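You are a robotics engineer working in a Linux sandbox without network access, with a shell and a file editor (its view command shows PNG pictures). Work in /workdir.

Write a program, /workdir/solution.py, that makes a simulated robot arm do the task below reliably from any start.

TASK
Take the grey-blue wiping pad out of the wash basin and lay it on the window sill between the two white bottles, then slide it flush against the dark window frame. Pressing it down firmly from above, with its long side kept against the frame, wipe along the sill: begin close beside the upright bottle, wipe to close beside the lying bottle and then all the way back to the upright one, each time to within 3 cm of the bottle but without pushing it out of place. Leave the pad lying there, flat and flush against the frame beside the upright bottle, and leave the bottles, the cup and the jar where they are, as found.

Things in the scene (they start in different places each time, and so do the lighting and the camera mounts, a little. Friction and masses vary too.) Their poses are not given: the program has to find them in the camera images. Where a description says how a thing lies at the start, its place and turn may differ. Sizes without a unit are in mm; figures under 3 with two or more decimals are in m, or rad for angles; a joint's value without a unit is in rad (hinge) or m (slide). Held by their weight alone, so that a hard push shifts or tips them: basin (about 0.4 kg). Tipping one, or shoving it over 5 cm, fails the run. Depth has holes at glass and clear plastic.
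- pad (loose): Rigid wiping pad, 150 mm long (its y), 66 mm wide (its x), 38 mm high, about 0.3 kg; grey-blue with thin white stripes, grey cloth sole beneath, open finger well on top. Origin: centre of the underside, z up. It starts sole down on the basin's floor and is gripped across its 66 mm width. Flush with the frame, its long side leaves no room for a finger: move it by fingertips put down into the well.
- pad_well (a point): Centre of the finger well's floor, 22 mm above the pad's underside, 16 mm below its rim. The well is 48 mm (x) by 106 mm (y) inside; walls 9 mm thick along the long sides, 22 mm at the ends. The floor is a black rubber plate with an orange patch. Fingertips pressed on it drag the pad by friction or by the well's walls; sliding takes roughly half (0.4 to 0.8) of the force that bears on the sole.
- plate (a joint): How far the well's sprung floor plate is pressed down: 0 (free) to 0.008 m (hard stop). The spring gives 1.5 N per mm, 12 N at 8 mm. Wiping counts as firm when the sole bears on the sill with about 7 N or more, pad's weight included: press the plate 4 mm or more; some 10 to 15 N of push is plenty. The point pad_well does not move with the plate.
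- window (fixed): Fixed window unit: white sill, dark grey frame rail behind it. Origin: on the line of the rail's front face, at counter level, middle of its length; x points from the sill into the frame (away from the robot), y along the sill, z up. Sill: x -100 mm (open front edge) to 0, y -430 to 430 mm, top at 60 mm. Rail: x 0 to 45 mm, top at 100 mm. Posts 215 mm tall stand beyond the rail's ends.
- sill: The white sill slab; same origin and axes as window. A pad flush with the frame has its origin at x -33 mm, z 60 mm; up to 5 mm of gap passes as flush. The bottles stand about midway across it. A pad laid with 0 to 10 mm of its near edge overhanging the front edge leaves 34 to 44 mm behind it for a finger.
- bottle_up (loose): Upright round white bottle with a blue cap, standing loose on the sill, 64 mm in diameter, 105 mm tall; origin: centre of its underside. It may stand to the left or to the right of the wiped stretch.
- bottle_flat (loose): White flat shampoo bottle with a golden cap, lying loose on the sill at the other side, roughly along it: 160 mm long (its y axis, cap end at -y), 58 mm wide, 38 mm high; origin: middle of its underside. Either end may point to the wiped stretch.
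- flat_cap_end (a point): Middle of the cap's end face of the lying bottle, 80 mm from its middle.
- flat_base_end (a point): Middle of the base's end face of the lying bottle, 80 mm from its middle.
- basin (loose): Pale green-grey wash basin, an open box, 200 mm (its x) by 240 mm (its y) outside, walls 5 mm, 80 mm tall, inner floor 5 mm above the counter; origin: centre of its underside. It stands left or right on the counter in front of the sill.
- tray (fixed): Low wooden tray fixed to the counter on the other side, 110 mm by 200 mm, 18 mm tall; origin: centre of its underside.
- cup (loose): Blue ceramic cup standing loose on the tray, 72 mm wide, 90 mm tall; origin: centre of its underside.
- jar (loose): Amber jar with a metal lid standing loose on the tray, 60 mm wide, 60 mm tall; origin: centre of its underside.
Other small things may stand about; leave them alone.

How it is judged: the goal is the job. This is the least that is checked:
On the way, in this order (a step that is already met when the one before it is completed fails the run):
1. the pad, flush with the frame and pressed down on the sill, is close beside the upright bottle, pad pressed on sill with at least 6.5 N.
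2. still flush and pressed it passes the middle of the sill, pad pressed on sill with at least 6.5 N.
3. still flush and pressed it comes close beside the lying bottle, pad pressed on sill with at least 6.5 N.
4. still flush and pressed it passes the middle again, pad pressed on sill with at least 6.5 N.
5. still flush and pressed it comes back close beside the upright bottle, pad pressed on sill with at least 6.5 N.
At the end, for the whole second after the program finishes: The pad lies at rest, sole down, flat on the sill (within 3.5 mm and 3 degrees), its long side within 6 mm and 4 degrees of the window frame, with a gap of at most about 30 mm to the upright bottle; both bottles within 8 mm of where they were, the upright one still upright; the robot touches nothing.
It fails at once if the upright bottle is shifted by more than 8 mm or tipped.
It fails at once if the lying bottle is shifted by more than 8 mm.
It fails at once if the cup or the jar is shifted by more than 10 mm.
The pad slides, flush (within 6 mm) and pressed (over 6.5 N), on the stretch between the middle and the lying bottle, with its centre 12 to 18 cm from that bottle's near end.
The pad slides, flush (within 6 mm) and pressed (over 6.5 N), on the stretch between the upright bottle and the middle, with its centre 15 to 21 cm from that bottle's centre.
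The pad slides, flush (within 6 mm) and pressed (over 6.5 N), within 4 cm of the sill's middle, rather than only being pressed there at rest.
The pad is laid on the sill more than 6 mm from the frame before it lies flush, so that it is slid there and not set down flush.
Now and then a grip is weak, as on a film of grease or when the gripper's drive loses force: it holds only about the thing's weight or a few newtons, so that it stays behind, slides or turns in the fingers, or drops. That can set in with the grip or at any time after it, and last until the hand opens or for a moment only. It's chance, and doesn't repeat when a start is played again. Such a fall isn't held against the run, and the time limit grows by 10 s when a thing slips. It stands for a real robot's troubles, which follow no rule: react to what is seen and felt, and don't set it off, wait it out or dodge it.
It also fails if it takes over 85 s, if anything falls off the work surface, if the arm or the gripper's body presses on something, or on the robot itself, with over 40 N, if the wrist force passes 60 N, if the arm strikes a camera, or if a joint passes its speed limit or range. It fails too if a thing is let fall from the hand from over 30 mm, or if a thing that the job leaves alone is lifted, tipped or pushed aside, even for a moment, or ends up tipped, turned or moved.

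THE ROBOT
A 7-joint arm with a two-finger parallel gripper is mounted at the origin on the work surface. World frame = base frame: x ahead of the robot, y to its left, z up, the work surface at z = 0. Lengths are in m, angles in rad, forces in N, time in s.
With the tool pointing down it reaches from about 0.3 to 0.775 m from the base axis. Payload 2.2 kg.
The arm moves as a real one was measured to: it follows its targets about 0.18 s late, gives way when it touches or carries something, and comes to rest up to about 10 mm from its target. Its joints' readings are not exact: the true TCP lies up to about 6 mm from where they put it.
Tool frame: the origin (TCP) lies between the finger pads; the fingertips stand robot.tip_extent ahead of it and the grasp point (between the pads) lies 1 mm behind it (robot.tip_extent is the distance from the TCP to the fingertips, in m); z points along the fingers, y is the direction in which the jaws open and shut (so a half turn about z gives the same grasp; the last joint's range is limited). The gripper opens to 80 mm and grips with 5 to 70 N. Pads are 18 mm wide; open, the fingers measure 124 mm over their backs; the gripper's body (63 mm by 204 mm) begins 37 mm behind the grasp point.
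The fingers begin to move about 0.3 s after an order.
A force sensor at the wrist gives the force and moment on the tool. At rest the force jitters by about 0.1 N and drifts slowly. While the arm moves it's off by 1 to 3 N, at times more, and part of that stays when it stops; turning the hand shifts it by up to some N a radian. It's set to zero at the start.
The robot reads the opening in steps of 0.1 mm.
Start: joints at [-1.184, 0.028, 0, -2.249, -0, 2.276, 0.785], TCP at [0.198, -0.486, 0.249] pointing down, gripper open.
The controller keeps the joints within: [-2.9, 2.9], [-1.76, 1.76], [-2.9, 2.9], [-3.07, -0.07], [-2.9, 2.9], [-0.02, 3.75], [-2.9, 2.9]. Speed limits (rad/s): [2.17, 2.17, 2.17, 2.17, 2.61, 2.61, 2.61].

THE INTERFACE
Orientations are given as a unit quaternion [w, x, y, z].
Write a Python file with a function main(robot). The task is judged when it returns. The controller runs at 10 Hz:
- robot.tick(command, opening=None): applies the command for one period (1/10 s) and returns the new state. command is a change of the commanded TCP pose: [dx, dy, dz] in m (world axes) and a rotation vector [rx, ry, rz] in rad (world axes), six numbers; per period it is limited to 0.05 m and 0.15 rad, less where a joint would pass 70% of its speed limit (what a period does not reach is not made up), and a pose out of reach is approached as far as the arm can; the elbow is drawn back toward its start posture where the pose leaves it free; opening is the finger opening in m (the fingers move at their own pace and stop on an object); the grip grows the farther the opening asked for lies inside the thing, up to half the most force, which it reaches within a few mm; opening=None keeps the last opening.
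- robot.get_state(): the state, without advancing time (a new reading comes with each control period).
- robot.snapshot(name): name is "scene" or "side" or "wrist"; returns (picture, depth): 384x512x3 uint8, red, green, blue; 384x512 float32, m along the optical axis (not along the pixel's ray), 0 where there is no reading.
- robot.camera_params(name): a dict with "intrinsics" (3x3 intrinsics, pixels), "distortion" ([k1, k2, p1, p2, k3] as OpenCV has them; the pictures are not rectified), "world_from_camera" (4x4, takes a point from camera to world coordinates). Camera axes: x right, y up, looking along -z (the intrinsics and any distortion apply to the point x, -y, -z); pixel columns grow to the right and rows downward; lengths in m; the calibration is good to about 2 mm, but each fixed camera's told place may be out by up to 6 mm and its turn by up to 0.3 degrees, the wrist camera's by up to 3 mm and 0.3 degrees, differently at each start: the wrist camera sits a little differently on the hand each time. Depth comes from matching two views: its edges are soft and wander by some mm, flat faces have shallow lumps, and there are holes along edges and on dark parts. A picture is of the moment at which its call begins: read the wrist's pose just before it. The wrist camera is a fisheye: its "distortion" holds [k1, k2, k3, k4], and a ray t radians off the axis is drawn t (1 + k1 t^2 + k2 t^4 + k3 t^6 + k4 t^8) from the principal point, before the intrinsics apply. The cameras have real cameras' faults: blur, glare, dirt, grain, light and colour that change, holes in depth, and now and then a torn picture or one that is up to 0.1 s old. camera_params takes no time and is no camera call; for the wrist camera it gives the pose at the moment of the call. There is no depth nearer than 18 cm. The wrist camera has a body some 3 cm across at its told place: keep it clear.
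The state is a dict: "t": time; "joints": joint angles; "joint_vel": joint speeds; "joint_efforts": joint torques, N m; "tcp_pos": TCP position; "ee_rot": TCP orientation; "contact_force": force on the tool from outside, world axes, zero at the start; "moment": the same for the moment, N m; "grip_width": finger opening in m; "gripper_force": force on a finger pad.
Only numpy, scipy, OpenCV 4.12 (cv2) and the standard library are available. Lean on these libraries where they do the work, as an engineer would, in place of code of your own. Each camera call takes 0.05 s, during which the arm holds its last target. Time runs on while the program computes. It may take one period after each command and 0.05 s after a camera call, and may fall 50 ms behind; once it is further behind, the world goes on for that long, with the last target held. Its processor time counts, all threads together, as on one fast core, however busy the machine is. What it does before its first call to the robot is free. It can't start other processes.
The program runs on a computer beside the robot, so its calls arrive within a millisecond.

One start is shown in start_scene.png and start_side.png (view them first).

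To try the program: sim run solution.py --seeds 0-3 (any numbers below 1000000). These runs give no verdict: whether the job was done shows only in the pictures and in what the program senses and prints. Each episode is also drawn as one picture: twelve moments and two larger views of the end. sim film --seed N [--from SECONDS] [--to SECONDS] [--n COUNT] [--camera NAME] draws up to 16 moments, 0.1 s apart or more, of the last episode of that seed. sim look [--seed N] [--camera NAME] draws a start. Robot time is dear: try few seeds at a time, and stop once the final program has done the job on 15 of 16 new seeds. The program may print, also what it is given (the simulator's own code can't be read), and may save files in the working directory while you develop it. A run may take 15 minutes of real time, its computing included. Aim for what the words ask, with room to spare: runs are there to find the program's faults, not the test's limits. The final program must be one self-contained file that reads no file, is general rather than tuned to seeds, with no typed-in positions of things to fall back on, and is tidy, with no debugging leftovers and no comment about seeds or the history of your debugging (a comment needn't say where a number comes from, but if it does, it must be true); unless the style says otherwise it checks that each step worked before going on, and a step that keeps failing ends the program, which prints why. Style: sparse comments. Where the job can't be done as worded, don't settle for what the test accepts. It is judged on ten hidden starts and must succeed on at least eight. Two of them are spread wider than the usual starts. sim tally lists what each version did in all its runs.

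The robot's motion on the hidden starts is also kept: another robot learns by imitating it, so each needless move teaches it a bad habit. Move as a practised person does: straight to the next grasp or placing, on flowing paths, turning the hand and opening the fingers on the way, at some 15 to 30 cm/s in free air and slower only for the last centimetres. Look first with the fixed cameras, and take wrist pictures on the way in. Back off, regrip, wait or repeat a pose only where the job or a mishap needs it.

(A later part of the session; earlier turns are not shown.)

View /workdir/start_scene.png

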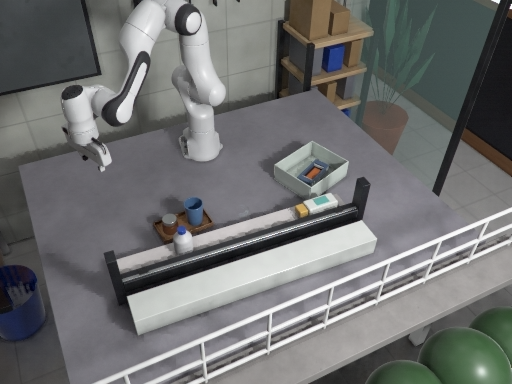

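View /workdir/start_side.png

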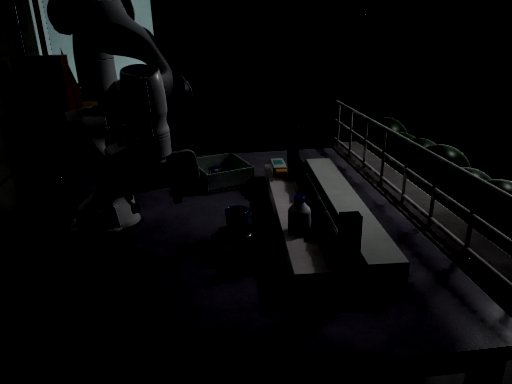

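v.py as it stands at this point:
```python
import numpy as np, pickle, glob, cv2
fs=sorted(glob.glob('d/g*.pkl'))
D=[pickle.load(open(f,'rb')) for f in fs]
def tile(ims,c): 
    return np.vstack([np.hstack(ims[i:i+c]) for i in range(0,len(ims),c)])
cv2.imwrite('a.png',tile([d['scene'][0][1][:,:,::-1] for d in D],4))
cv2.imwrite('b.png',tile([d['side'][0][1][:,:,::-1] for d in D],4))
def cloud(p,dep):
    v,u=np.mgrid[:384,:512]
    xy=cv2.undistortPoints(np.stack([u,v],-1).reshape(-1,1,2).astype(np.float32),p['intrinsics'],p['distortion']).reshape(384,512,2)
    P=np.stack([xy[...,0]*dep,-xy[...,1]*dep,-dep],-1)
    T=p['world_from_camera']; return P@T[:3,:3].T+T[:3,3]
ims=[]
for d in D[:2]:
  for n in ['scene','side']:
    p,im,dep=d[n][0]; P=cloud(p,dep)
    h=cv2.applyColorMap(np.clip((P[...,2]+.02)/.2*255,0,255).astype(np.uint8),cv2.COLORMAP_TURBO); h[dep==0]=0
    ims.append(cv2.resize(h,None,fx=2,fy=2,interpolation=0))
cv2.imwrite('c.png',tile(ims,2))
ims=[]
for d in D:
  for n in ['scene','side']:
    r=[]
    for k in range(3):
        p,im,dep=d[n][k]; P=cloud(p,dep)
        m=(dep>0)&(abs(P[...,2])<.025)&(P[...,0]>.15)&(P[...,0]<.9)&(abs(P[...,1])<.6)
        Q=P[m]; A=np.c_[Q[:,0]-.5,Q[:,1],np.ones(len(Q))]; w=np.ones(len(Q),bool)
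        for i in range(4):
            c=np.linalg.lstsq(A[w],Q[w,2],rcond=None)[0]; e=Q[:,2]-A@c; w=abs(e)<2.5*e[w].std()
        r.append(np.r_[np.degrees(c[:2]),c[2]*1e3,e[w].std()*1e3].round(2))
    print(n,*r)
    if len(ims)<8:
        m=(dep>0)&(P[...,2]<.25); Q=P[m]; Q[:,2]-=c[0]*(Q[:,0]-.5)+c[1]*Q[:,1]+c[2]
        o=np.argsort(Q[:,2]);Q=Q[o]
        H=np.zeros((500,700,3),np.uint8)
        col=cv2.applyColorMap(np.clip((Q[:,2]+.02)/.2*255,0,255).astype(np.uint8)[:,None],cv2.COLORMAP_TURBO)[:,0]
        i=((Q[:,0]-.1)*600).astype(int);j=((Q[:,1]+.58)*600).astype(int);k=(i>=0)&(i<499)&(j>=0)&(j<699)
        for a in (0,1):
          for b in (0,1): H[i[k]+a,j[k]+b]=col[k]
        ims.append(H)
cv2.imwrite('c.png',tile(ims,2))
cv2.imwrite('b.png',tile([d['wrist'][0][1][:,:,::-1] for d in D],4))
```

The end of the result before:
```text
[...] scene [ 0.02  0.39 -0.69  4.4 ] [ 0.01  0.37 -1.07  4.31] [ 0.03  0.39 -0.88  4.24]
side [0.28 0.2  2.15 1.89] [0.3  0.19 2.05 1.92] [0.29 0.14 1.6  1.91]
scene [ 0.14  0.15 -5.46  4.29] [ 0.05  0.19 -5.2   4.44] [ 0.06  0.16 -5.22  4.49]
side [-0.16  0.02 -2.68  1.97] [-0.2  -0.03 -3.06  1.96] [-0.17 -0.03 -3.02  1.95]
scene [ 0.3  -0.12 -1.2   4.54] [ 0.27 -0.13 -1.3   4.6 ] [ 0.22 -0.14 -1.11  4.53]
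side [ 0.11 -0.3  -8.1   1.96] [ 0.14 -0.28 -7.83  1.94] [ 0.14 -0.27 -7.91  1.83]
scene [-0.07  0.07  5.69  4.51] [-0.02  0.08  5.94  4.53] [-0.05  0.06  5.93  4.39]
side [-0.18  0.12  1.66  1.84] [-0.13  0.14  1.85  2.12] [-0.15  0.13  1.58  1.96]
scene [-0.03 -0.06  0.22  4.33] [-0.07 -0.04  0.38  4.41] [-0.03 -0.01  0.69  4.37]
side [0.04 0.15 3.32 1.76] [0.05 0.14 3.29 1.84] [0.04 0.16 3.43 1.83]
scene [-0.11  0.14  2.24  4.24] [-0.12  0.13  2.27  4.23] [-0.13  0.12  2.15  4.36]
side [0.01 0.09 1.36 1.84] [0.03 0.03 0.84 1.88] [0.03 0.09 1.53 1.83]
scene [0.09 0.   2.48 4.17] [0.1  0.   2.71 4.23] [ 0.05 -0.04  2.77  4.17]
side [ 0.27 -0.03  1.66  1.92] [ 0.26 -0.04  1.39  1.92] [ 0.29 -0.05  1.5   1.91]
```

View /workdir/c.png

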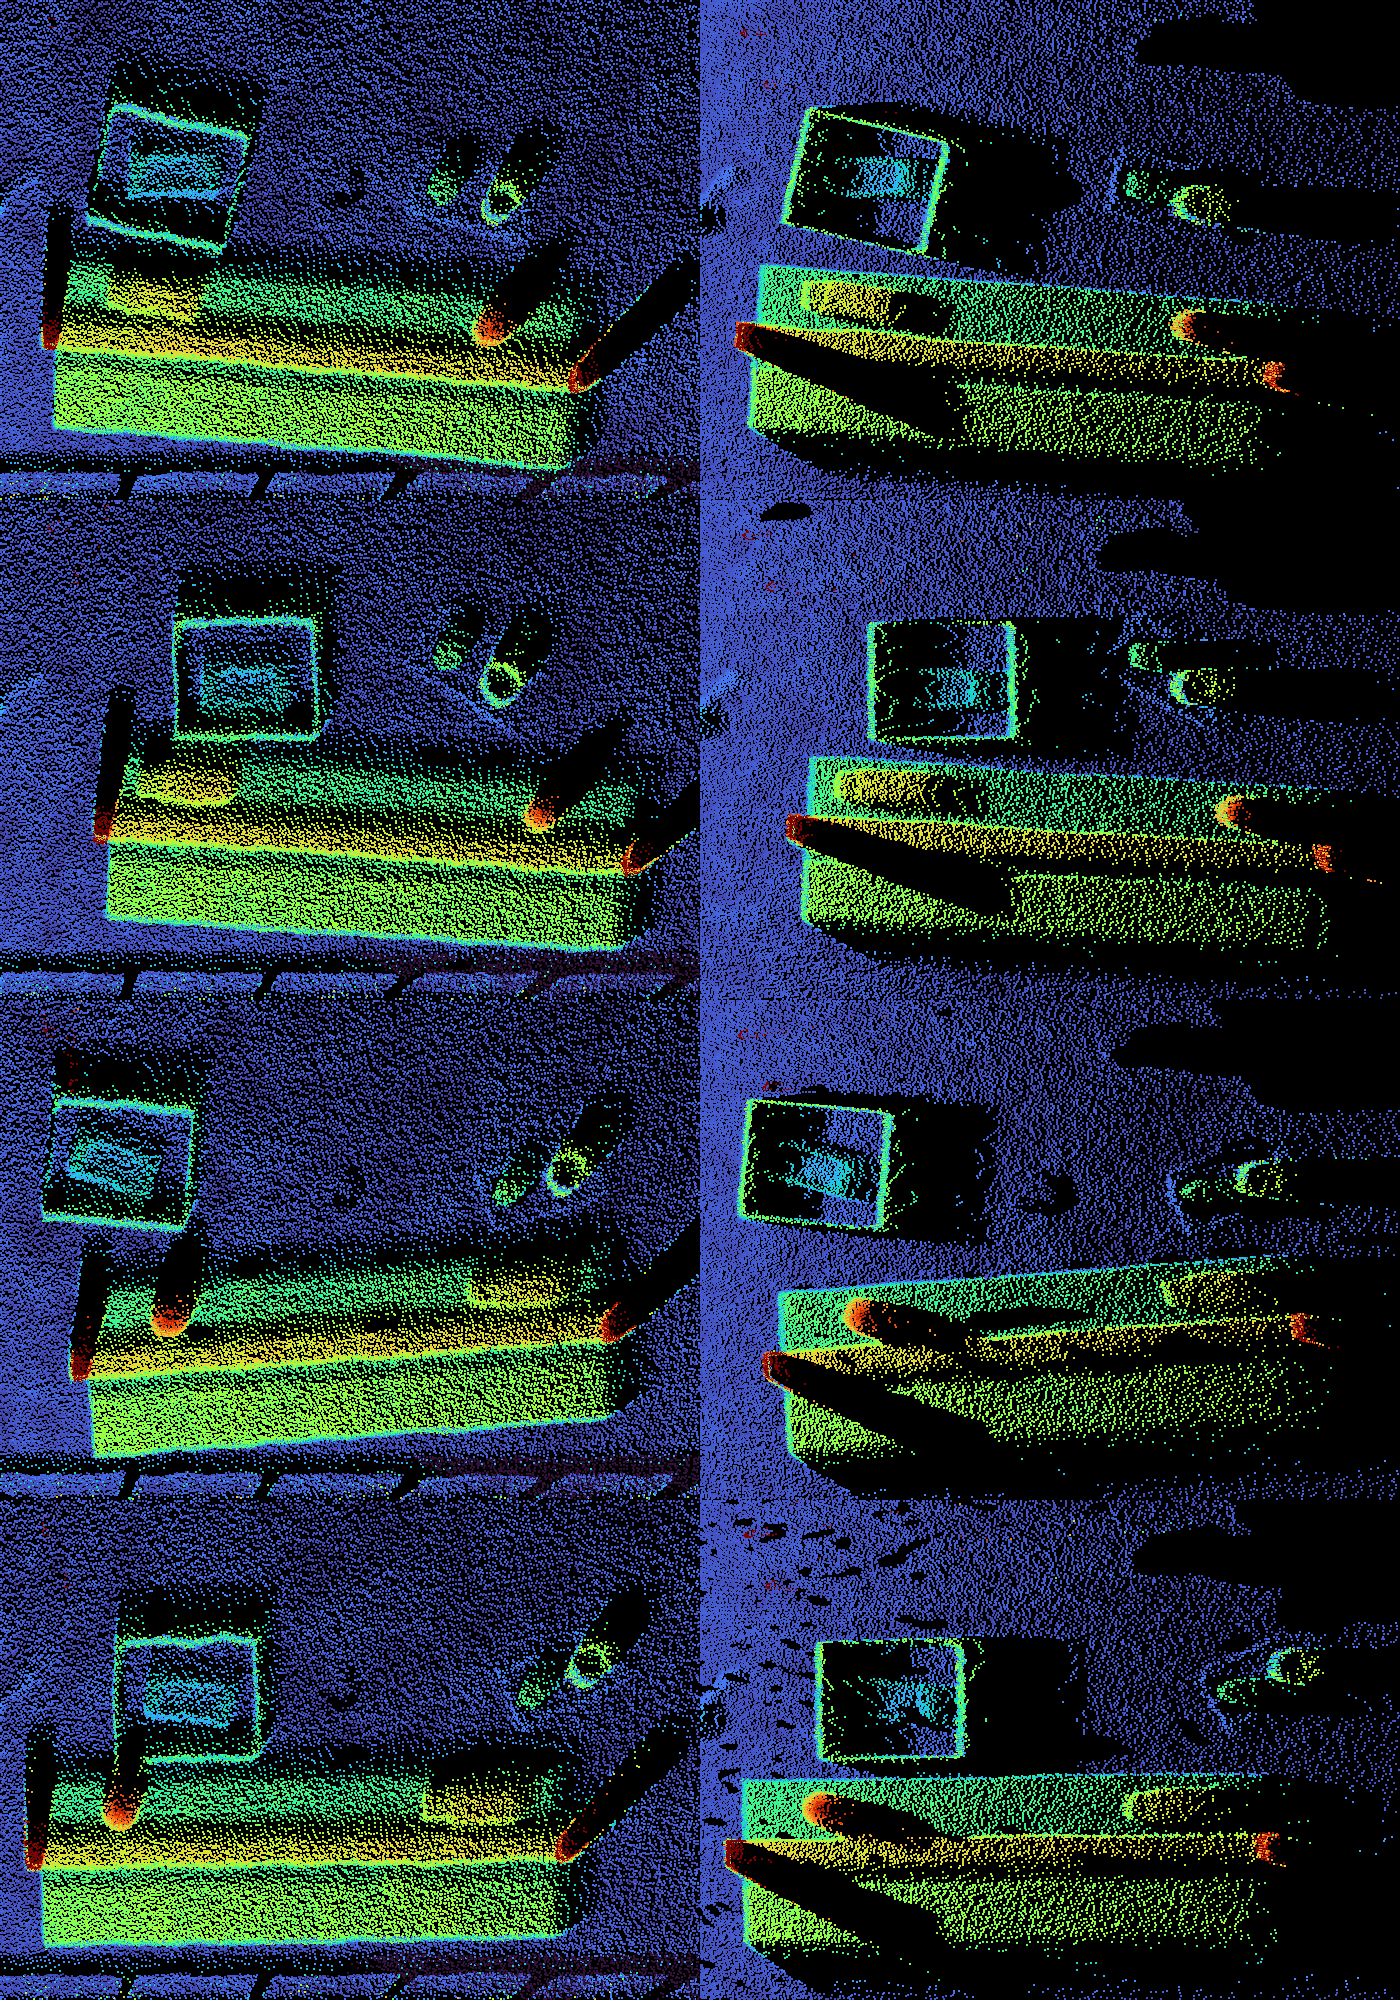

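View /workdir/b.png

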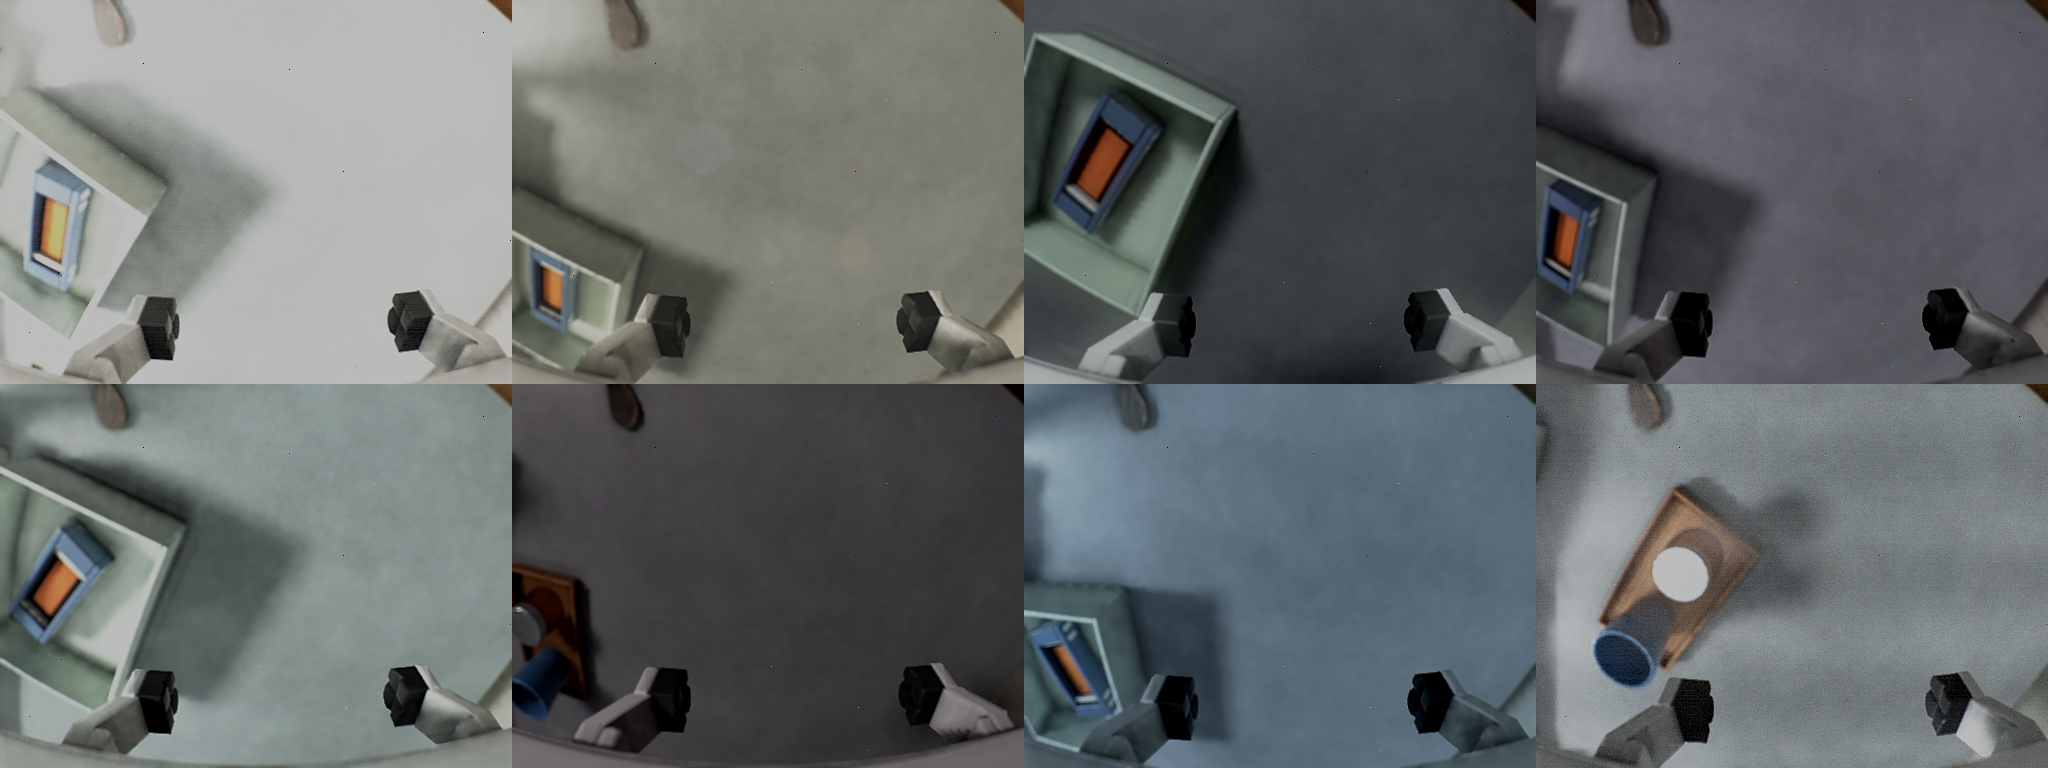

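```bash
cd /workdir; cat > v2.py <<'E'
exec(open('v.py').read().split("cv2.imwrite('a.png'")[0])
ims=[cv2.resize(np.median([s[1] for s in D[i]['scene']],0).astype(np.uint8)[130:300,100:420,::-1],None,fx=3,fy=3,interpolation=cv2.INTER_CUBIC) for i in range(8)]
cv2.imwrite('a.png',tile(ims,2))
from scipy.spatial.transform import Rotation as R
for d in D[:3]:
    s=d['state'];T=np.eye(4);T[:3,:3]=R.from_quat(np.roll(s['ee_rot'],-1)).as_matrix();T[:3,3]=s['tcp_pos']
    print((np.linalg.inv(T)@d['wrist'][0][0]['world_from_camera']).round(4))
E
python3 v2.py; python3 -c "import scipy;print(scipy.__version__)"
```

View /workdir/a.png

```text
[[-3.000e-04  9.266e-01  3.760e-01  8.220e-02]
 [ 1.000e+00  3.000e-04  2.000e-04 -1.000e-02]
 [ 1.000e-04  3.760e-01 -9.266e-01 -8.380e-02]
 [ 0.000e+00  0.000e+00  0.000e+00  1.000e+00]]
[[-3.000e-04  9.266e-01  3.760e-01  8.220e-02]
 [ 1.000e+00  3.000e-04  2.000e-04 -1.000e-02]
 [ 1.000e-04  3.760e-01 -9.266e-01 -8.380e-02]
 [ 0.000e+00  0.000e+00  0.000e+00  1.000e+00]]
[[-3.000e-04  9.266e-01  3.760e-01  8.220e-02]
 [ 1.000e+00  3.000e-04  2.000e-04 -1.000e-02]
 [ 1.000e-04  3.760e-01 -9.266e-01 -8.380e-02]
 [ 0.000e+00  0.000e+00  0.000e+00  1.000e+00]]
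1.16.1
```

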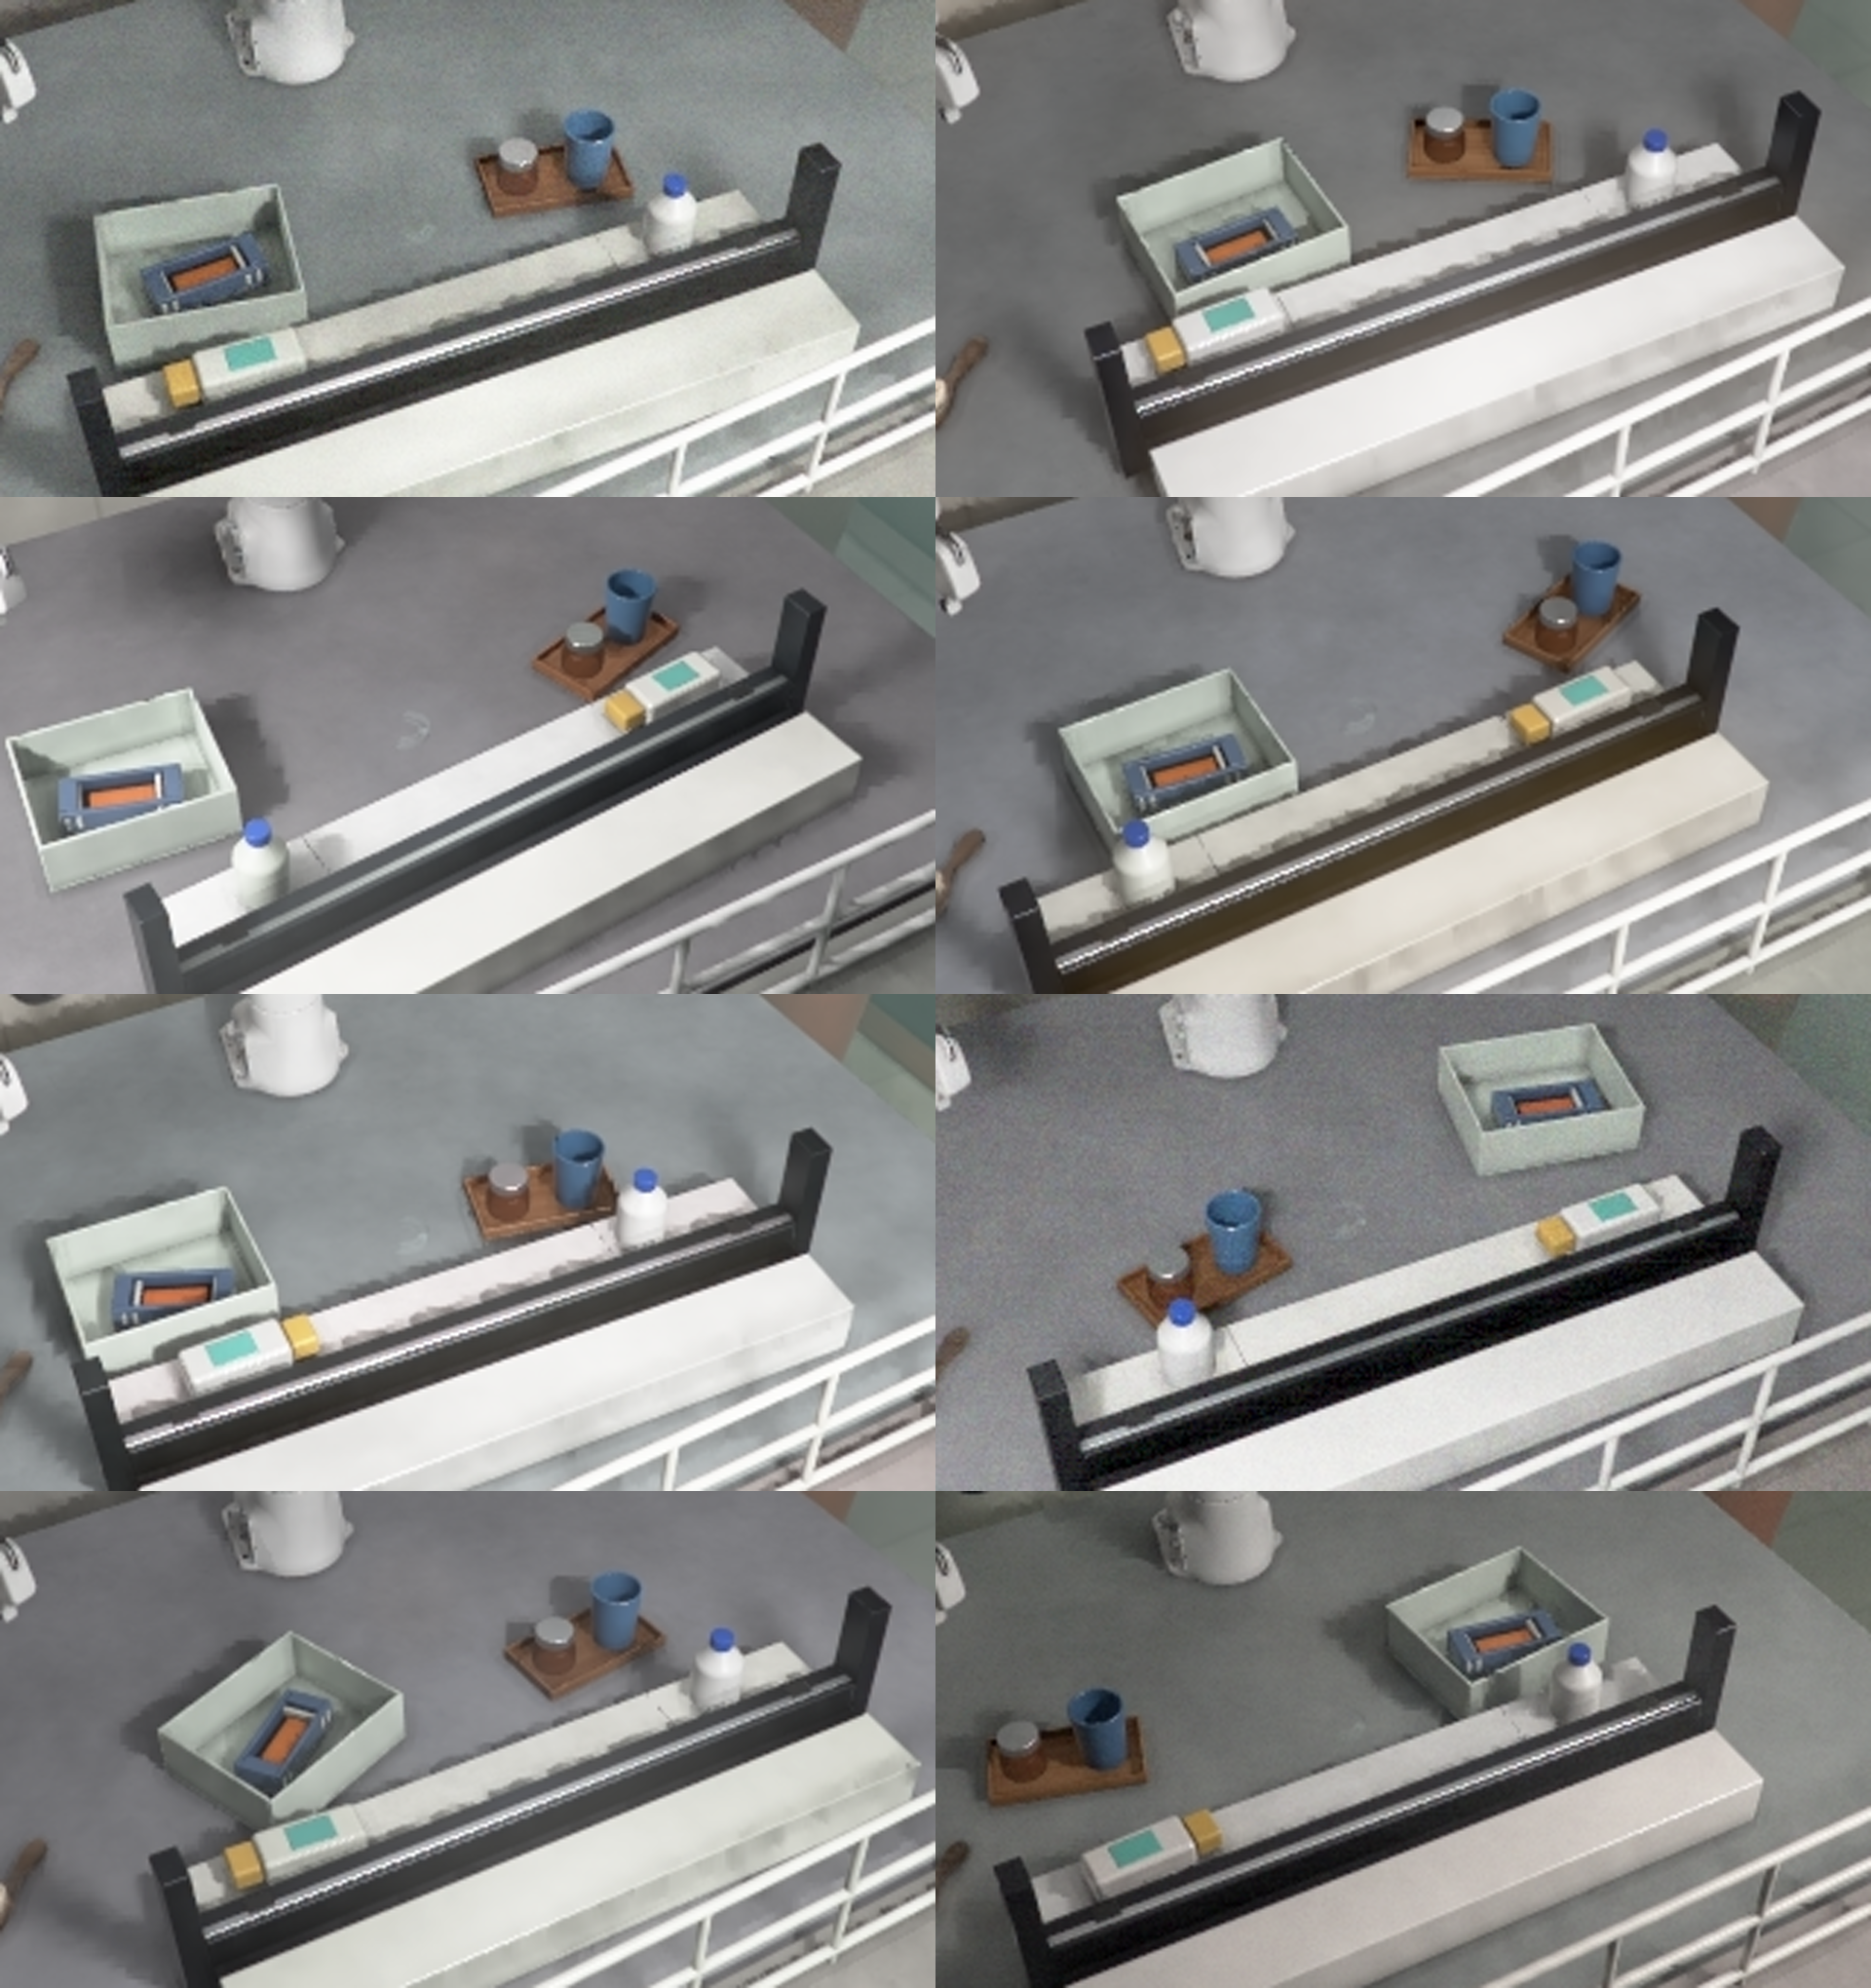

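```bash
cd /workdir; cat > per.py <<'E'
import cv2
import numpy as np
from scipy import ndimage
from scipy.optimize import least_squares
from scipy.spatial.transform import Rotation

cv2.setNumThreads(1)
SILL_Z, RAIL_Z, POST_Z = 0.060, 0.100, 0.215
BASIN_HALF, BASIN_Z, BASIN_FLOOR = np.array([0.100, 0.120]), 0.080, 0.005

class Failure(Exception):
    pass

def rot2(a):
    return np.array([[np.cos(a), -np.sin(a)], [np.sin(a), np.cos(a)]])

def wrap(a, period=2 * np.pi):
    return (a + period / 2) % period - period / 2

def box_distance(points, half):
    q = np.abs(points) - half
    return np.linalg.norm(np.maximum(q, 0), axis=-1) + np.minimum(q.max(-1), 0)

class Frame:
    def __init__(self, xy, yaw):
        self.xy, self.yaw = np.array(xy, float), float(yaw)
    def local(self, p):
        p = np.array(p, float)
        p[..., :2] = (p[..., :2] - self.xy) @ rot2(self.yaw)
        return p
    def world(self, p):
        p = np.array(p, float)
        p[..., :2] = p[..., :2] @ rot2(self.yaw).T + self.xy
        return p

class View:
    def __init__(self, params, rgb, depth, fisheye=False):
        self.K, self.D = np.array(params["intrinsics"], float), np.array(params["distortion"], float)
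        T = np.array(params["world_from_camera"], float)
        self.R, self.eye = T[:3, :3] * [1, -1, -1], T[:3, 3]
        self.rgb, self.depth, self.fisheye = rgb, depth, fisheye

    def rays(self, uv):
        lens = cv2.fisheye if self.fisheye else cv2
        xy = lens.undistortPoints(np.array(uv, float).reshape(-1, 1, 2), self.K, self.D)[:, 0]
        return np.c_[xy, np.ones(len(xy))] @ self.R.T

    def on_plane(self, uv, z):
        rays = self.rays(uv)
        return self.eye + rays * ((z - self.eye[2]) / rays[:, 2:])

    def cloud(self, step=1):
        v, u = np.mgrid[:self.depth.shape[0]:step, :self.depth.shape[1]:step]
        depth = self.depth[::step, ::step]
        p = self.eye + self.rays(np.stack([u, v], -1)) * np.where(depth > 0, depth, np.nan).reshape(-1, 1)
        return p.reshape(*u.shape, 3)

    def level(self):
        for _ in range(2):
            p = self.cloud(4).reshape(-1, 3)
            p = p[(np.abs(p[:, 2]) < 0.03) & (np.abs(p[:, 0] - 0.5) < 0.35) & (np.abs(p[:, 1]) < 0.6)]
            A, keep = np.c_[p[:, :2], np.ones(len(p))], np.ones(len(p), bool)
            for _ in range(4):
                c = np.linalg.lstsq(A[keep], p[keep, 2], rcond=None)[0]
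                e = p[:, 2] - A @ c
                keep = np.abs(e) < 2.5 * e[keep].std()
            self.R = Rotation.from_rotvec([-c[1], c[0], 0]).as_matrix() @ self.R
            self.depth = self.depth * self.eye[2] / (self.eye[2] - c @ [*self.eye[:2], 1])

    def sample(self, points):
        p = ((points.reshape(-1, 3) - self.eye) @ self.R)
        xy = p[:, :2] / p[:, 2:]
        if self.fisheye:
            uv = cv2.fisheye.distortPoints(xy[:, None], self.K, self.D)[:,0]
        else:
            uv = xy * (1 + self.D[0] * (xy ** 2).sum(1, keepdims=True)) * self.K[[0, 1], [0, 1]] + self.K[:2, 2]
        uv = uv.reshape(*points.shape[:2], 2).astype(np.float32)
        return cv2.remap(self.rgb.astype(np.float32), uv, None, cv2.INTER_LINEAR, borderValue=(np.nan,) * 3)

def grid(frame, xs, ys, z):
    x, y = np.meshgrid(xs, ys, indexing="ij")
    return frame.world(np.stack([x, y, np.full_like(x, z)], -1))
E
cat > t1.py <<'E'
from per import *
import pickle,glob
D=[pickle.load(open(f,'rb')) for f in sorted(glob.glob('d/g*.pkl'))]
ims=[]
for d in D:
    s=d['scene']; V=View(s[0][0],np.median([x[1] for x in s],0).astype(np.uint8),np.median([x[2] for x in s],0)); V.level()
    P=V.cloud()
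    m=(P[...,2]>.175)&(P[...,2]<.25)&(P[...,0]>.35)&(P[...,0]<.95)&(abs(P[...,1])<.7)
    L,n=ndimage.label(m)
    c=[np.median(P[L==i],0) for i in range(1,n+1) if (L==i).sum()>25]
    c.sort(key=lambda p:p[1]); 
    dd=c[-1]-c[0]; W=Frame((c[0]+c[-1])[:2]/2,np.arctan2(dd[1],dd[0])-np.pi/2); W.xy=W.world([-.025,0])
    print(len(c),np.round(c,3).tolist(),np.linalg.norm(dd).round(3),W.xy.round(3),np.degrees(W.yaw).round(1))
    ims.append(np.nan_to_num(V.sample(grid(W,np.arange(-.13,.07,.001),np.arange(-.5,.5,.001),.1)))[...,::-1].astype(np.uint8).copy())
    ims[-1][130,::8]=(0,0,255)
cv2.imwrite('a.png',np.vstack([np.hstack(ims[i:i+2]) for i in range(0,8,2)]))
E
python3 t1.py
```

View /workdir/a.png

```text
2 [[0.67, -0.503, 0.207], [0.735, 0.377, 0.204]] 0.882 [ 0.677 -0.061] -4.2
2 [[0.661, -0.422, 0.208], [0.713, 0.455, 0.201]] 0.879 [0.662 0.018] -3.4
2 [[0.725, -0.453, 0.207], [0.655, 0.423, 0.201]] 0.878 [ 0.665 -0.017] 4.6
2 [[0.692, -0.522, 0.208], [0.675, 0.361, 0.201]] 0.883 [ 0.658 -0.081] 1.1
2 [[0.647, -0.484, 0.206], [0.699, 0.401, 0.2]] 0.887 [ 0.648 -0.04 ] -3.4
2 [[0.696, -0.485, 0.205], [0.714, 0.398, 0.2]] 0.882 [ 0.68  -0.043] -1.2
2 [[0.69, -0.436, 0.206], [0.728, 0.448, 0.199]] 0.885 [0.684 0.007] -2.4
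2 [[0.659, -0.504, 0.206], [0.668, 0.378, 0.202]] 0.882 [ 0.639 -0.062] -0.6
```

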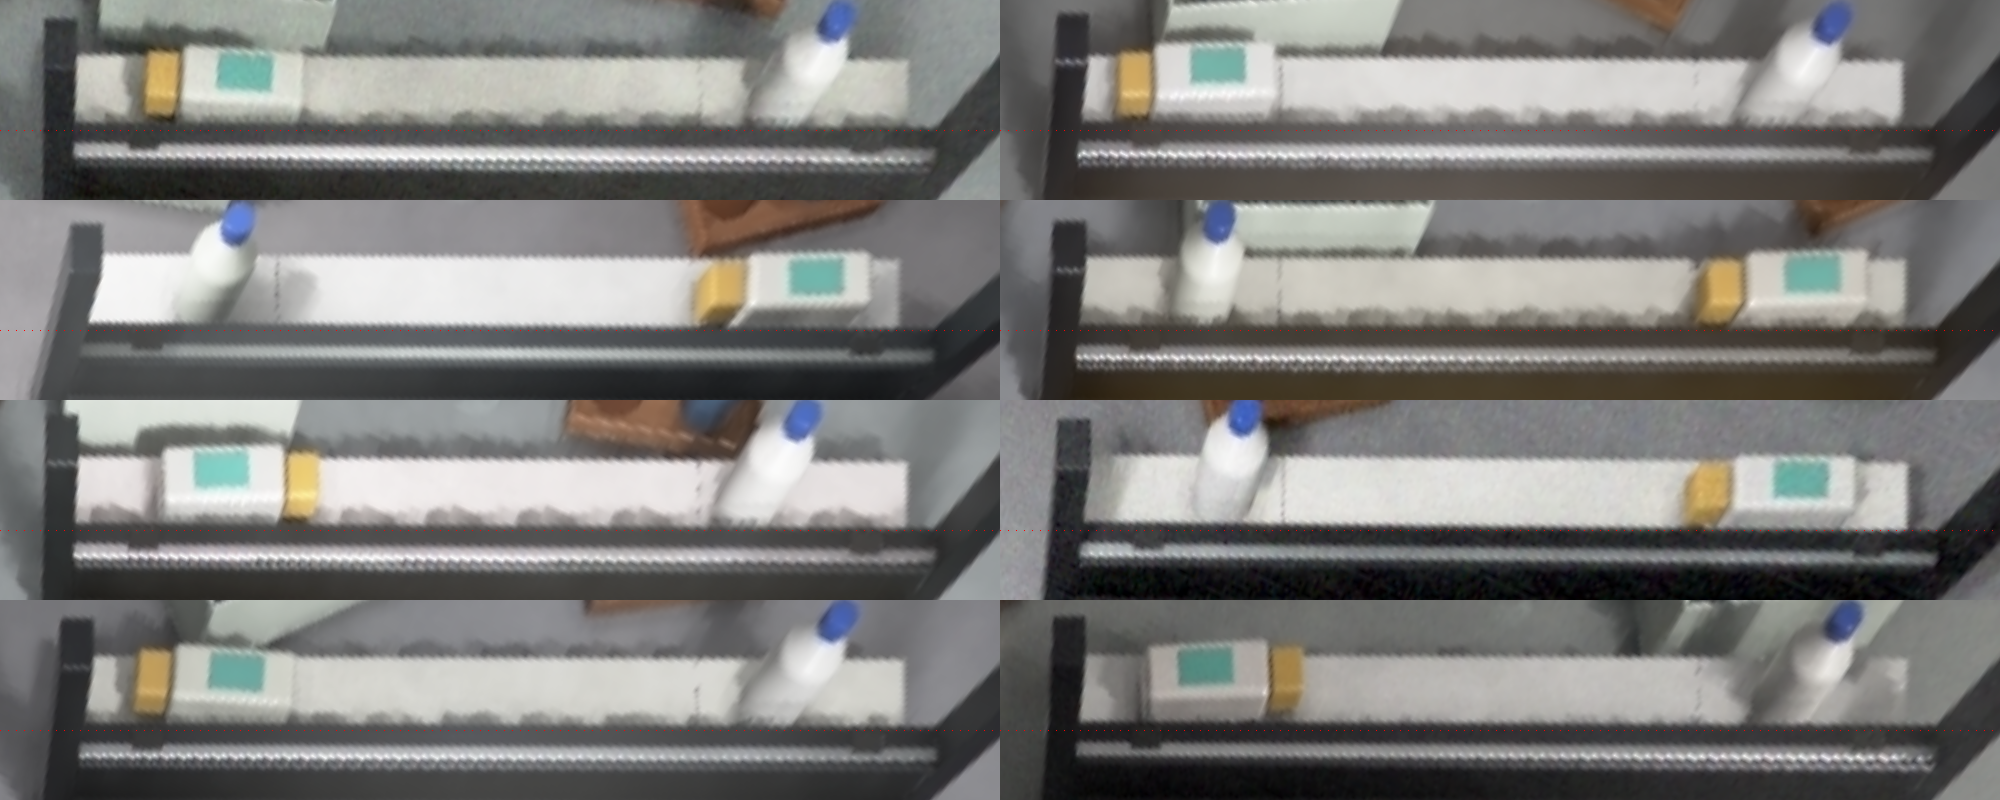

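```bash
cd /workdir; cat >> per.py <<'E'

def blob(score, where, floor, least):
    score = np.where(where, cv2.GaussianBlur(score.astype(np.float32), (0, 0), 0.7), 0)
    labels, n = ndimage.label(score > floor)
    if n == 0:
        return None
    part = labels == 1 + np.argmax(ndimage.sum(score, labels, range(1, n + 1)))
    part = ndimage.binary_dilation(part, iterations=2) & (score > 0.5 * np.percentile(score[part], 85))
    return np.argwhere(part)[:, ::-1] if part.sum() >= least else None

def rail_line(view, window, ys, z):
    xs = np.arange(-0.03, 0.0205, 0.001)
    grey = view.sample(grid(window, xs, ys, z)).mean(-1)
    fall = -ndimage.gaussian_filter1d(np.log(grey + 25), 1.5, axis=0, order=1)
    fall = np.nan_to_num(fall)
    x, strength = xs[fall.argmax(0)], fall.max(0)
    keep = strength > 0.04
    fit = least_squares(lambda c: c[0] + c[1] * ys[keep] - x[keep], [np.median(x[keep]), 0], loss="cauchy", f_scale=0.0015)
    return Frame(window.world([fit.x[0], 0]), window.yaw - fit.x[1]), np.mean(np.abs(fit.fun)<.003)

def find_window(view, P):
    tall = (P[..., 2] > 0.175) & (P[..., 2] < 0.25) & (P[..., 0] > 0.35) & (P[..., 0] < 1.0) & (np.abs(P[..., 1]) < 0.75)
    labels, n = ndimage.label(tall)
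    tops = [np.median(P[labels == i], 0)[:2] for i in range(1, n + 1) if 25 < (labels == i).sum() < 900]
    pairs = [(a, b) for a in tops for b in tops if b[1] - a[1] > 0.7]
    a, b = min(pairs, key=lambda p: abs(np.linalg.norm(p[1] - p[0]) - 0.885))
    window = Frame((a + b) / 2, np.arctan2(*(b - a)[::-1]) - np.pi / 2)
    window.xy = window.world([-0.028, 0])
    return rail_line(view, window, np.arange(-0.38, 0.38, 0.004), RAIL_Z)

def find_bottles(view, P, window):
    Q = window.local(P)
    over = (Q[..., 0] > -0.115) & (Q[..., 0] < 0.01) & (np.abs(Q[..., 1]) < 0.44) & (Q[..., 2] > 0.045)
    rgb = view.rgb.astype(np.float32)
    white = np.median(rgb[over & (Q[..., 2] < 0.075)], 0)
    r, g, b = np.moveaxis(rgb / white, -1, 0)
    def spot(score, where, z):
        uv = blob(score, ndimage.binary_closing(where, iterations=2), 0.15, 12)
        return window.local(view.on_plane(uv, z).mean(0))[:2], len(uv), np.median(score[uv[:,1],uv[:,0]])
    return spot(b - (r + g) / 2, ndimage.binary_dilation(over & (Q[..., 2] > 0.125),iterations=3), 0.158), spot((r + g) / 2 - b, over, 0.079), spot((g+b)/2 - r, over & (Q[..., 2] < 0.115), 0.098)

def find_basin(view, P, window):
    Q = window.local(P)
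    m = (P[..., 2] > 0.045) & (P[..., 2] < 0.095) & (Q[..., 0] < -0.105) & (np.hypot(P[..., 0], P[..., 1]) > 0.2) & (P[..., 0] > 0.1) & (np.abs(P[..., 1]) < 0.7)
    p = P[m][:, :2]
    cells = ((p - p.min(0)) / 0.008).astype(int)
    occupied = np.zeros(cells.max(0) + 1, bool)
    occupied[tuple(cells.T)] = True
    labels = ndimage.label(ndimage.binary_dilation(occupied))[0][tuple(cells.T)]
    p = p[labels == np.bincount(labels).argmax()]
    centre = cv2.minAreaRect(p.astype(np.float32))[0]
    fits = [least_squares(lambda c: box_distance(Frame(c[:2], c[2]).local(p), BASIN_HALF - 0.0025), [*centre, a], loss="cauchy", f_scale=0.005, x_scale=[1,1,10]) for a in (-1.0, 0.0, 1.0)]
    fit = min(fits, key=lambda f: f.cost)
    return Frame(fit.x[:2], wrap(fit.x[2], np.pi)), np.median(np.abs(fit.fun))

def find_pad_coarse(view, P, basin):
    v, u = np.mgrid[:384, :512]
    inside = box_distance(basin.local(P)[..., :2], BASIN_HALF) < 0.0
    rgb = view.rgb.astype(np.float32)
    r, g, b = np.moveaxis(rgb / np.median(rgb[inside], 0), -1, 0)
    uv = blob(np.abs(r - b) / (r + g + b + 0.2), inside, 0.08, 40)
    p = view.on_plane(uv, 0.035)[:, :2]
    centre, size, angle = cv2.minAreaRect(p.astype(np.float32))
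    return Frame(centre, wrap(np.radians(angle + (90 if size[0] > size[1] else 0)), np.pi)), size
E
cat > t2.py <<'E'
from per import *
import pickle,glob,time
np.set_printoptions(precision=4,suppress=True)
D=[pickle.load(open(f,'rb')) for f in sorted(glob.glob('d/g*.pkl'))]
for d in D:
    t=time.process_time()
    s=d['scene']; V=View(s[0][0],np.median([x[1] for x in s],0).astype(np.uint8),np.median([x[2] for x in s],0)); V.level()
    P=V.cloud(); W,q=find_window(V,P); print('win',W.xy,np.degrees(W.yaw).round(2),q)
    b=find_bottles(V,P,W); print('  ',b, b[1][0]-b[2][0])
    B,q=find_basin(V,P,W); p,sz=find_pad_coarse(V,P,B); print('  basin',B.xy,np.degrees(B.yaw).round(),q.round(4),'pad',B.local(p.xy),np.degrees(p.yaw-B.yaw).round(),np.array(sz),time.process_time()-t)
E
python3 t2.py
```

```text
win [ 0.6717 -0.0606] -4.63 0.7819148936170213
   ((array([-0.0549,  0.3009]), 54, np.float32(0.40100414)), (array([-0.057 , -0.3374]), 135, np.float32(0.40445817)), (array([-0.0514, -0.2556]), 128, np.float32(0.3148416))) [-0.0057 -0.0818]
  basin [ 0.3982 -0.3043] -12.0 0.0024 pad [-0.0062  0.0056] 13.0 [0.0276 0.084 ] 0.534964577
win [0.6554 0.0186] -3.88 0.6284153005464481
   ((array([-0.0503,  0.292 ]), 47, np.float32(0.31597686)), (array([-0.0548, -0.3627]), 129, np.float32(0.35696185)), (array([-0.057, -0.283]), 110, np.float32(0.2434088))) [ 0.0022 -0.0797]
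  basin [ 0.4036 -0.1811] 1.0 0.003 pad [ 0.0158 -0.0029] 0.0 [0.0289 0.0813] 0.4960185909999999
win [ 0.661  -0.0173] 4.19 0.8804347826086957
   ((array([-0.0524, -0.2831]), 61, np.float32(0.3819834)), (array([-0.0545,  0.2339]), 107, np.float32(0.34417298)), (array([-0.0528,  0.3164]), 80, np.float32(0.23230988))) [-0.0017 -0.0825]
  basin [ 0.3774 -0.387 ] -5.0 0.0025 pad [ 0.0068 -0.0079] -12.0 [0.0824 0.0274] 0.497368571
win [ 0.6539 -0.081 ] 0.93 0.7837837837837838
   ((array([-0.0519, -0.2937]), 64, np.float32(0.37179595)), (array([-0.0532,  0.2336]), 117, np.float32(0.3703647)), (array([-0.0538,  0.3136]), 85, np.float32(0.27998745))) [ 0.0006 -0.08  ]
  basin [ 0.4224 -0.2644] 1.0 0.0031 pad [0.003 0.005] -7.0 [0.0847 0.0271] 0.4698098810000002
win [ 0.6437 -0.0393] -3.73 0.8526315789473684
   ((array([-0.0548,  0.2655]), 52, np.float32(0.35836604)), (array([-0.0572, -0.1945]), 120, np.float32(0.37553012)), (array([-0.0552, -0.2792]), 120, np.float32(0.29041857))) [-0.002   0.0847]
  basin [ 0.3748 -0.3391] -3.0 0.0029 pad [0.0219 0.0104] -25.0 [0.0833 0.0253] 0.46996973900000016
win [ 0.677  -0.0428] -1.21 0.7210526315789474
   ((array([-0.0611, -0.27  ]), 58, np.float32(0.42742005)), (array([-0.0499,  0.2189]), 107, np.float32(0.36264256)), (array([-0.0491,  0.3019]), 87, np.float32(0.25698793))) [-0.0007 -0.083 ]
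  basin [0.3486 0.3284] -12.0 0.0033 pad [ 0.0058 -0.0027] -14.0 [0.1029 0.0394] 0.47606256400000024
win [0.6784 0.0074] -2.7 0.8042328042328042
   ((array([-0.0543,  0.2949]), 56, np.float32(0.36152035)), (array([-0.0598, -0.344 ]), 135, np.float32(0.33045346)), (array([-0.0523, -0.2631]), 124, np.float32(0.25305185))) [-0.0075 -0.0809]
  basin [ 0.3964 -0.1932] 22.0 0.0022 pad [ 0.0021 -0.0041] 16.0 [0.0317 0.0787] 0.46636451999999995
win [ 0.632  -0.0624] -0.88 0.9947089947089947
   ((array([-0.054,  0.305]), 41, np.float32(0.30114636)), (array([-0.0627, -0.2091]), 112, np.float32(0.34951773)), (array([-0.0573, -0.2938]), 116, np.float32(0.26882005))) [-0.0054  0.0847]
  basin [0.3882 0.2418] 7.0 0.0027 pad [0.0112 0.0085] -17.0 [0.0818 0.029 ] 0.46347355800000045
```

```bash
cd /workdir; (cat per.py; cat <<'E'
import pickle
class Arm:
    def __init__(s,robot):
        s.r=robot; s.s=robot.get_state(); s.cmd=s.s['tcp_pos'].copy(); s.Rc=s.rot(); s.log=[]; s.pics=[]; s.tag=''
    def rot(s): return Rotation.from_quat(np.roll(s.s['ee_rot'],-1))
    def step(s,p,yaw,op=None):
        R=Rotation.from_euler('z',yaw)*Rotation.from_euler('x',np.pi)
        s.s=s.r.tick(np.r_[p-s.cmd,(R*s.Rc.inv()).as_rotvec()],op); s.cmd=np.array(p); s.Rc=R; s.yaw=yaw
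        s.log.append((s.tag,s.cmd.copy(),yaw,s.s))
    def go(s,p,yaw,T,op=None,hold=0):
        p0,y0=s.cmd.copy(),s.yaw; n=int(T*10)
        for i in range(1,n+1+hold):
            u=min(i/n,1); u=u*u*(3-2*u); s.step(p0+(np.array(p)-p0)*u,y0+(yaw-y0)*u,op)
    def pic(s,n='wrist'):
        s.pics.append((n,s.tag,s.r.get_state(),s.r.camera_params(n))+tuple(s.r.snapshot(n)))
def main(robot):
    a=Arm(robot); m=a.rot().as_matrix(); a.yaw=np.arctan2(m[1,0],m[0,0])
    for i in range(3): a.pic('scene')
    s=a.pics; V=View(s[0][3],np.median([x[4] for x in s],0).astype(np.uint8),np.median([x[5] for x in s],0)); V.level()
    P=V.cloud(); W,q=find_window(V,P); b=find_bottles(V,P,W); B,q=find_basin(V,P,W); p,sz=find_pad_coarse(V,P,B)
    yaw=p.yaw-np.pi/2 if p.xy[1]<0 else p.yaw+np.pi/2
    a.tag='go'; a.go([*p.xy,.2],yaw,2.5,hold=8); a.pic()
    a.tag='d1'; a.go([*p.xy,.13],yaw,.8,hold=6); a.pic()
    a.tag='d2'; a.go([*p.xy,.075],yaw,.8,hold=6); a.pic()
    a.tag='close'; a.go([*p.xy,.075],yaw,.2,0.,hold=12); a.pic()
    a.tag='open'; a.go([*p.xy,.075],yaw,.2,0.08,hold=12); a.pic()
    a.tag='up'; a.go([*p.xy,.24],yaw,1.)
    yaw=W.yaw+np.sign(yaw)*np.pi/2
    for k in (0,1):
        a.tag='b%d'%k; a.go(W.world([-.06,b[k][0][1]-np.sign(yaw)*.06,.27]),yaw,2.5,hold=8); a.pic()
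    a.tag='mid'; a.go(W.world([-.07,0,.15]),yaw,2,hold=8); a.pic(); a.pic('scene')
    pickle.dump(dict(log=a.log,pics=a.pics,W=(W.xy,W.yaw),b=b,p=(p.xy,p.yaw)),open('d/e%.3f.pkl'%p.xy[1],'wb'))
E
) > e1.py; sim run e1.py --seeds 0,5; ls d pics
```

```text
seed 0: stopped at 0.15 s: the program stopped with an error, or used up its computing time (0.15 s)
  peaks (forces smoothed over 0.04 s; joint_speed as a share of its limit): {'wrist_N': 0.08, 'joint_speed': 0.0}
  printed:
    Traceback (most recent call last):
      File "/workdir/e1.py", line 166, in main
        P=V.cloud(); W,q=find_window(V,P); b=find_bottles(V,P,W); B,q=find_basin(V,P,W); p,sz=find_pad_coarse(V,P,B)
                                             ~~~~~~~~~~~~^^^^^^^
      File "/workdir/e1.py", line 122, in find_bottles
        return spot(b - (r + g) / 2, ndimage.binary_dilation(over & (Q[..., 2] > 0.125),iterations=3), 0.158), spot((r + g) / 2 - b, over, 0.079), spot((g+b)/2 - r, over & (Q[..., 2] < 0.115), 0.098)
               ~~~~^^^^^^^^^^^^^^^^^^^^^^^^^^^^^^^^^^^^^^^^^^^^^^^^^^^^^^^^^^^^^^^^^^^^^^^^^^^^^^^^^^^^^^^^^^
      File "/workdir/e1.py", line 121, in spot
        return window.local(view.on_plane(uv, z).mean(0))[:2], len(uv), np.median(score[uv[:,1],uv[:,0]])
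                            ~~~~~~~~~~~~~^^^^^^^
      File "/workdir/e1.py", line 49, in on_plane
        rays = self.rays(uv)
      File "/workdir/e1.py", line 45, in rays
        xy = lens.undistortPoints(np.array(uv, float).reshape(-1, 1, 2), self.K, self.D)[:, 0]
                                  ~~~~~~~~~~~~~~~~~~~~~~~~~~~^^^^^^^^^^
    ValueError: cannot reshape array of size 1 into shape (1,2)
seed 5: stopped at 0.15 s: the program stopped with an error, or used up its computing time (0.15 s)
  peaks (forces smoothed over 0.04 s; joint_speed as a share of its limit): {'wrist_N': 0.08, 'joint_speed': 0.0}
  printed:
    Traceback (most recent call last):
      File "/workdir/e1.py", line 166, in main
        P=V.cloud(); W,q=find_window(V,P); b=find_bottles(V,P,W); B,q=find_basin(V,P,W); p,sz=find_pad_coarse(V,P,B)
                                             ~~~~~~~~~~~~^^^^^^^
      File "/workdir/e1.py", line 122, in find_bottles
        return spot(b - (r + g) / 2, ndimage.binary_dilation(over & (Q[..., 2] > 0.125),iterations=3), 0.158), spot((r + g) / 2 - b, over, 0.079), spot((g+b)/2 - r, over & (Q[..., 2] < 0.115), 0.098)
                                                                                                               ~~~~^^^^^^^^^^^^^^^^^^^^^^^^^^^^^^
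      File "/workdir/e1.py", line 121, in spot
        return window.local(view.on_plane(uv, z).mean(0))[:2], len(uv), np.median(score[uv[:,1],uv[:,0]])
                            ~~~~~~~~~~~~~^^^^^^^
      File "/workdir/e1.py", line 49, in on_plane
        rays = self.rays(uv)
      File "/workdir/e1.py", line 45, in rays
        xy = lens.undistortPoints(np.array(uv, float).reshape(-1, 1, 2), self.K, self.D)[:, 0]
                                  ~~~~~~~~~~~~~~~~~~~~~~~~~~~^^^^^^^^^^
    ValueError: cannot reshape array of size 1 into shape (1,2)
2 run
d:
g0_877.pkl
g1_883.pkl
g2_884.pkl
g3_882.pkl
g4_2861.pkl
g5_2864.pkl
g6_2868.pkl
g7_2867.pkl

pics:
```

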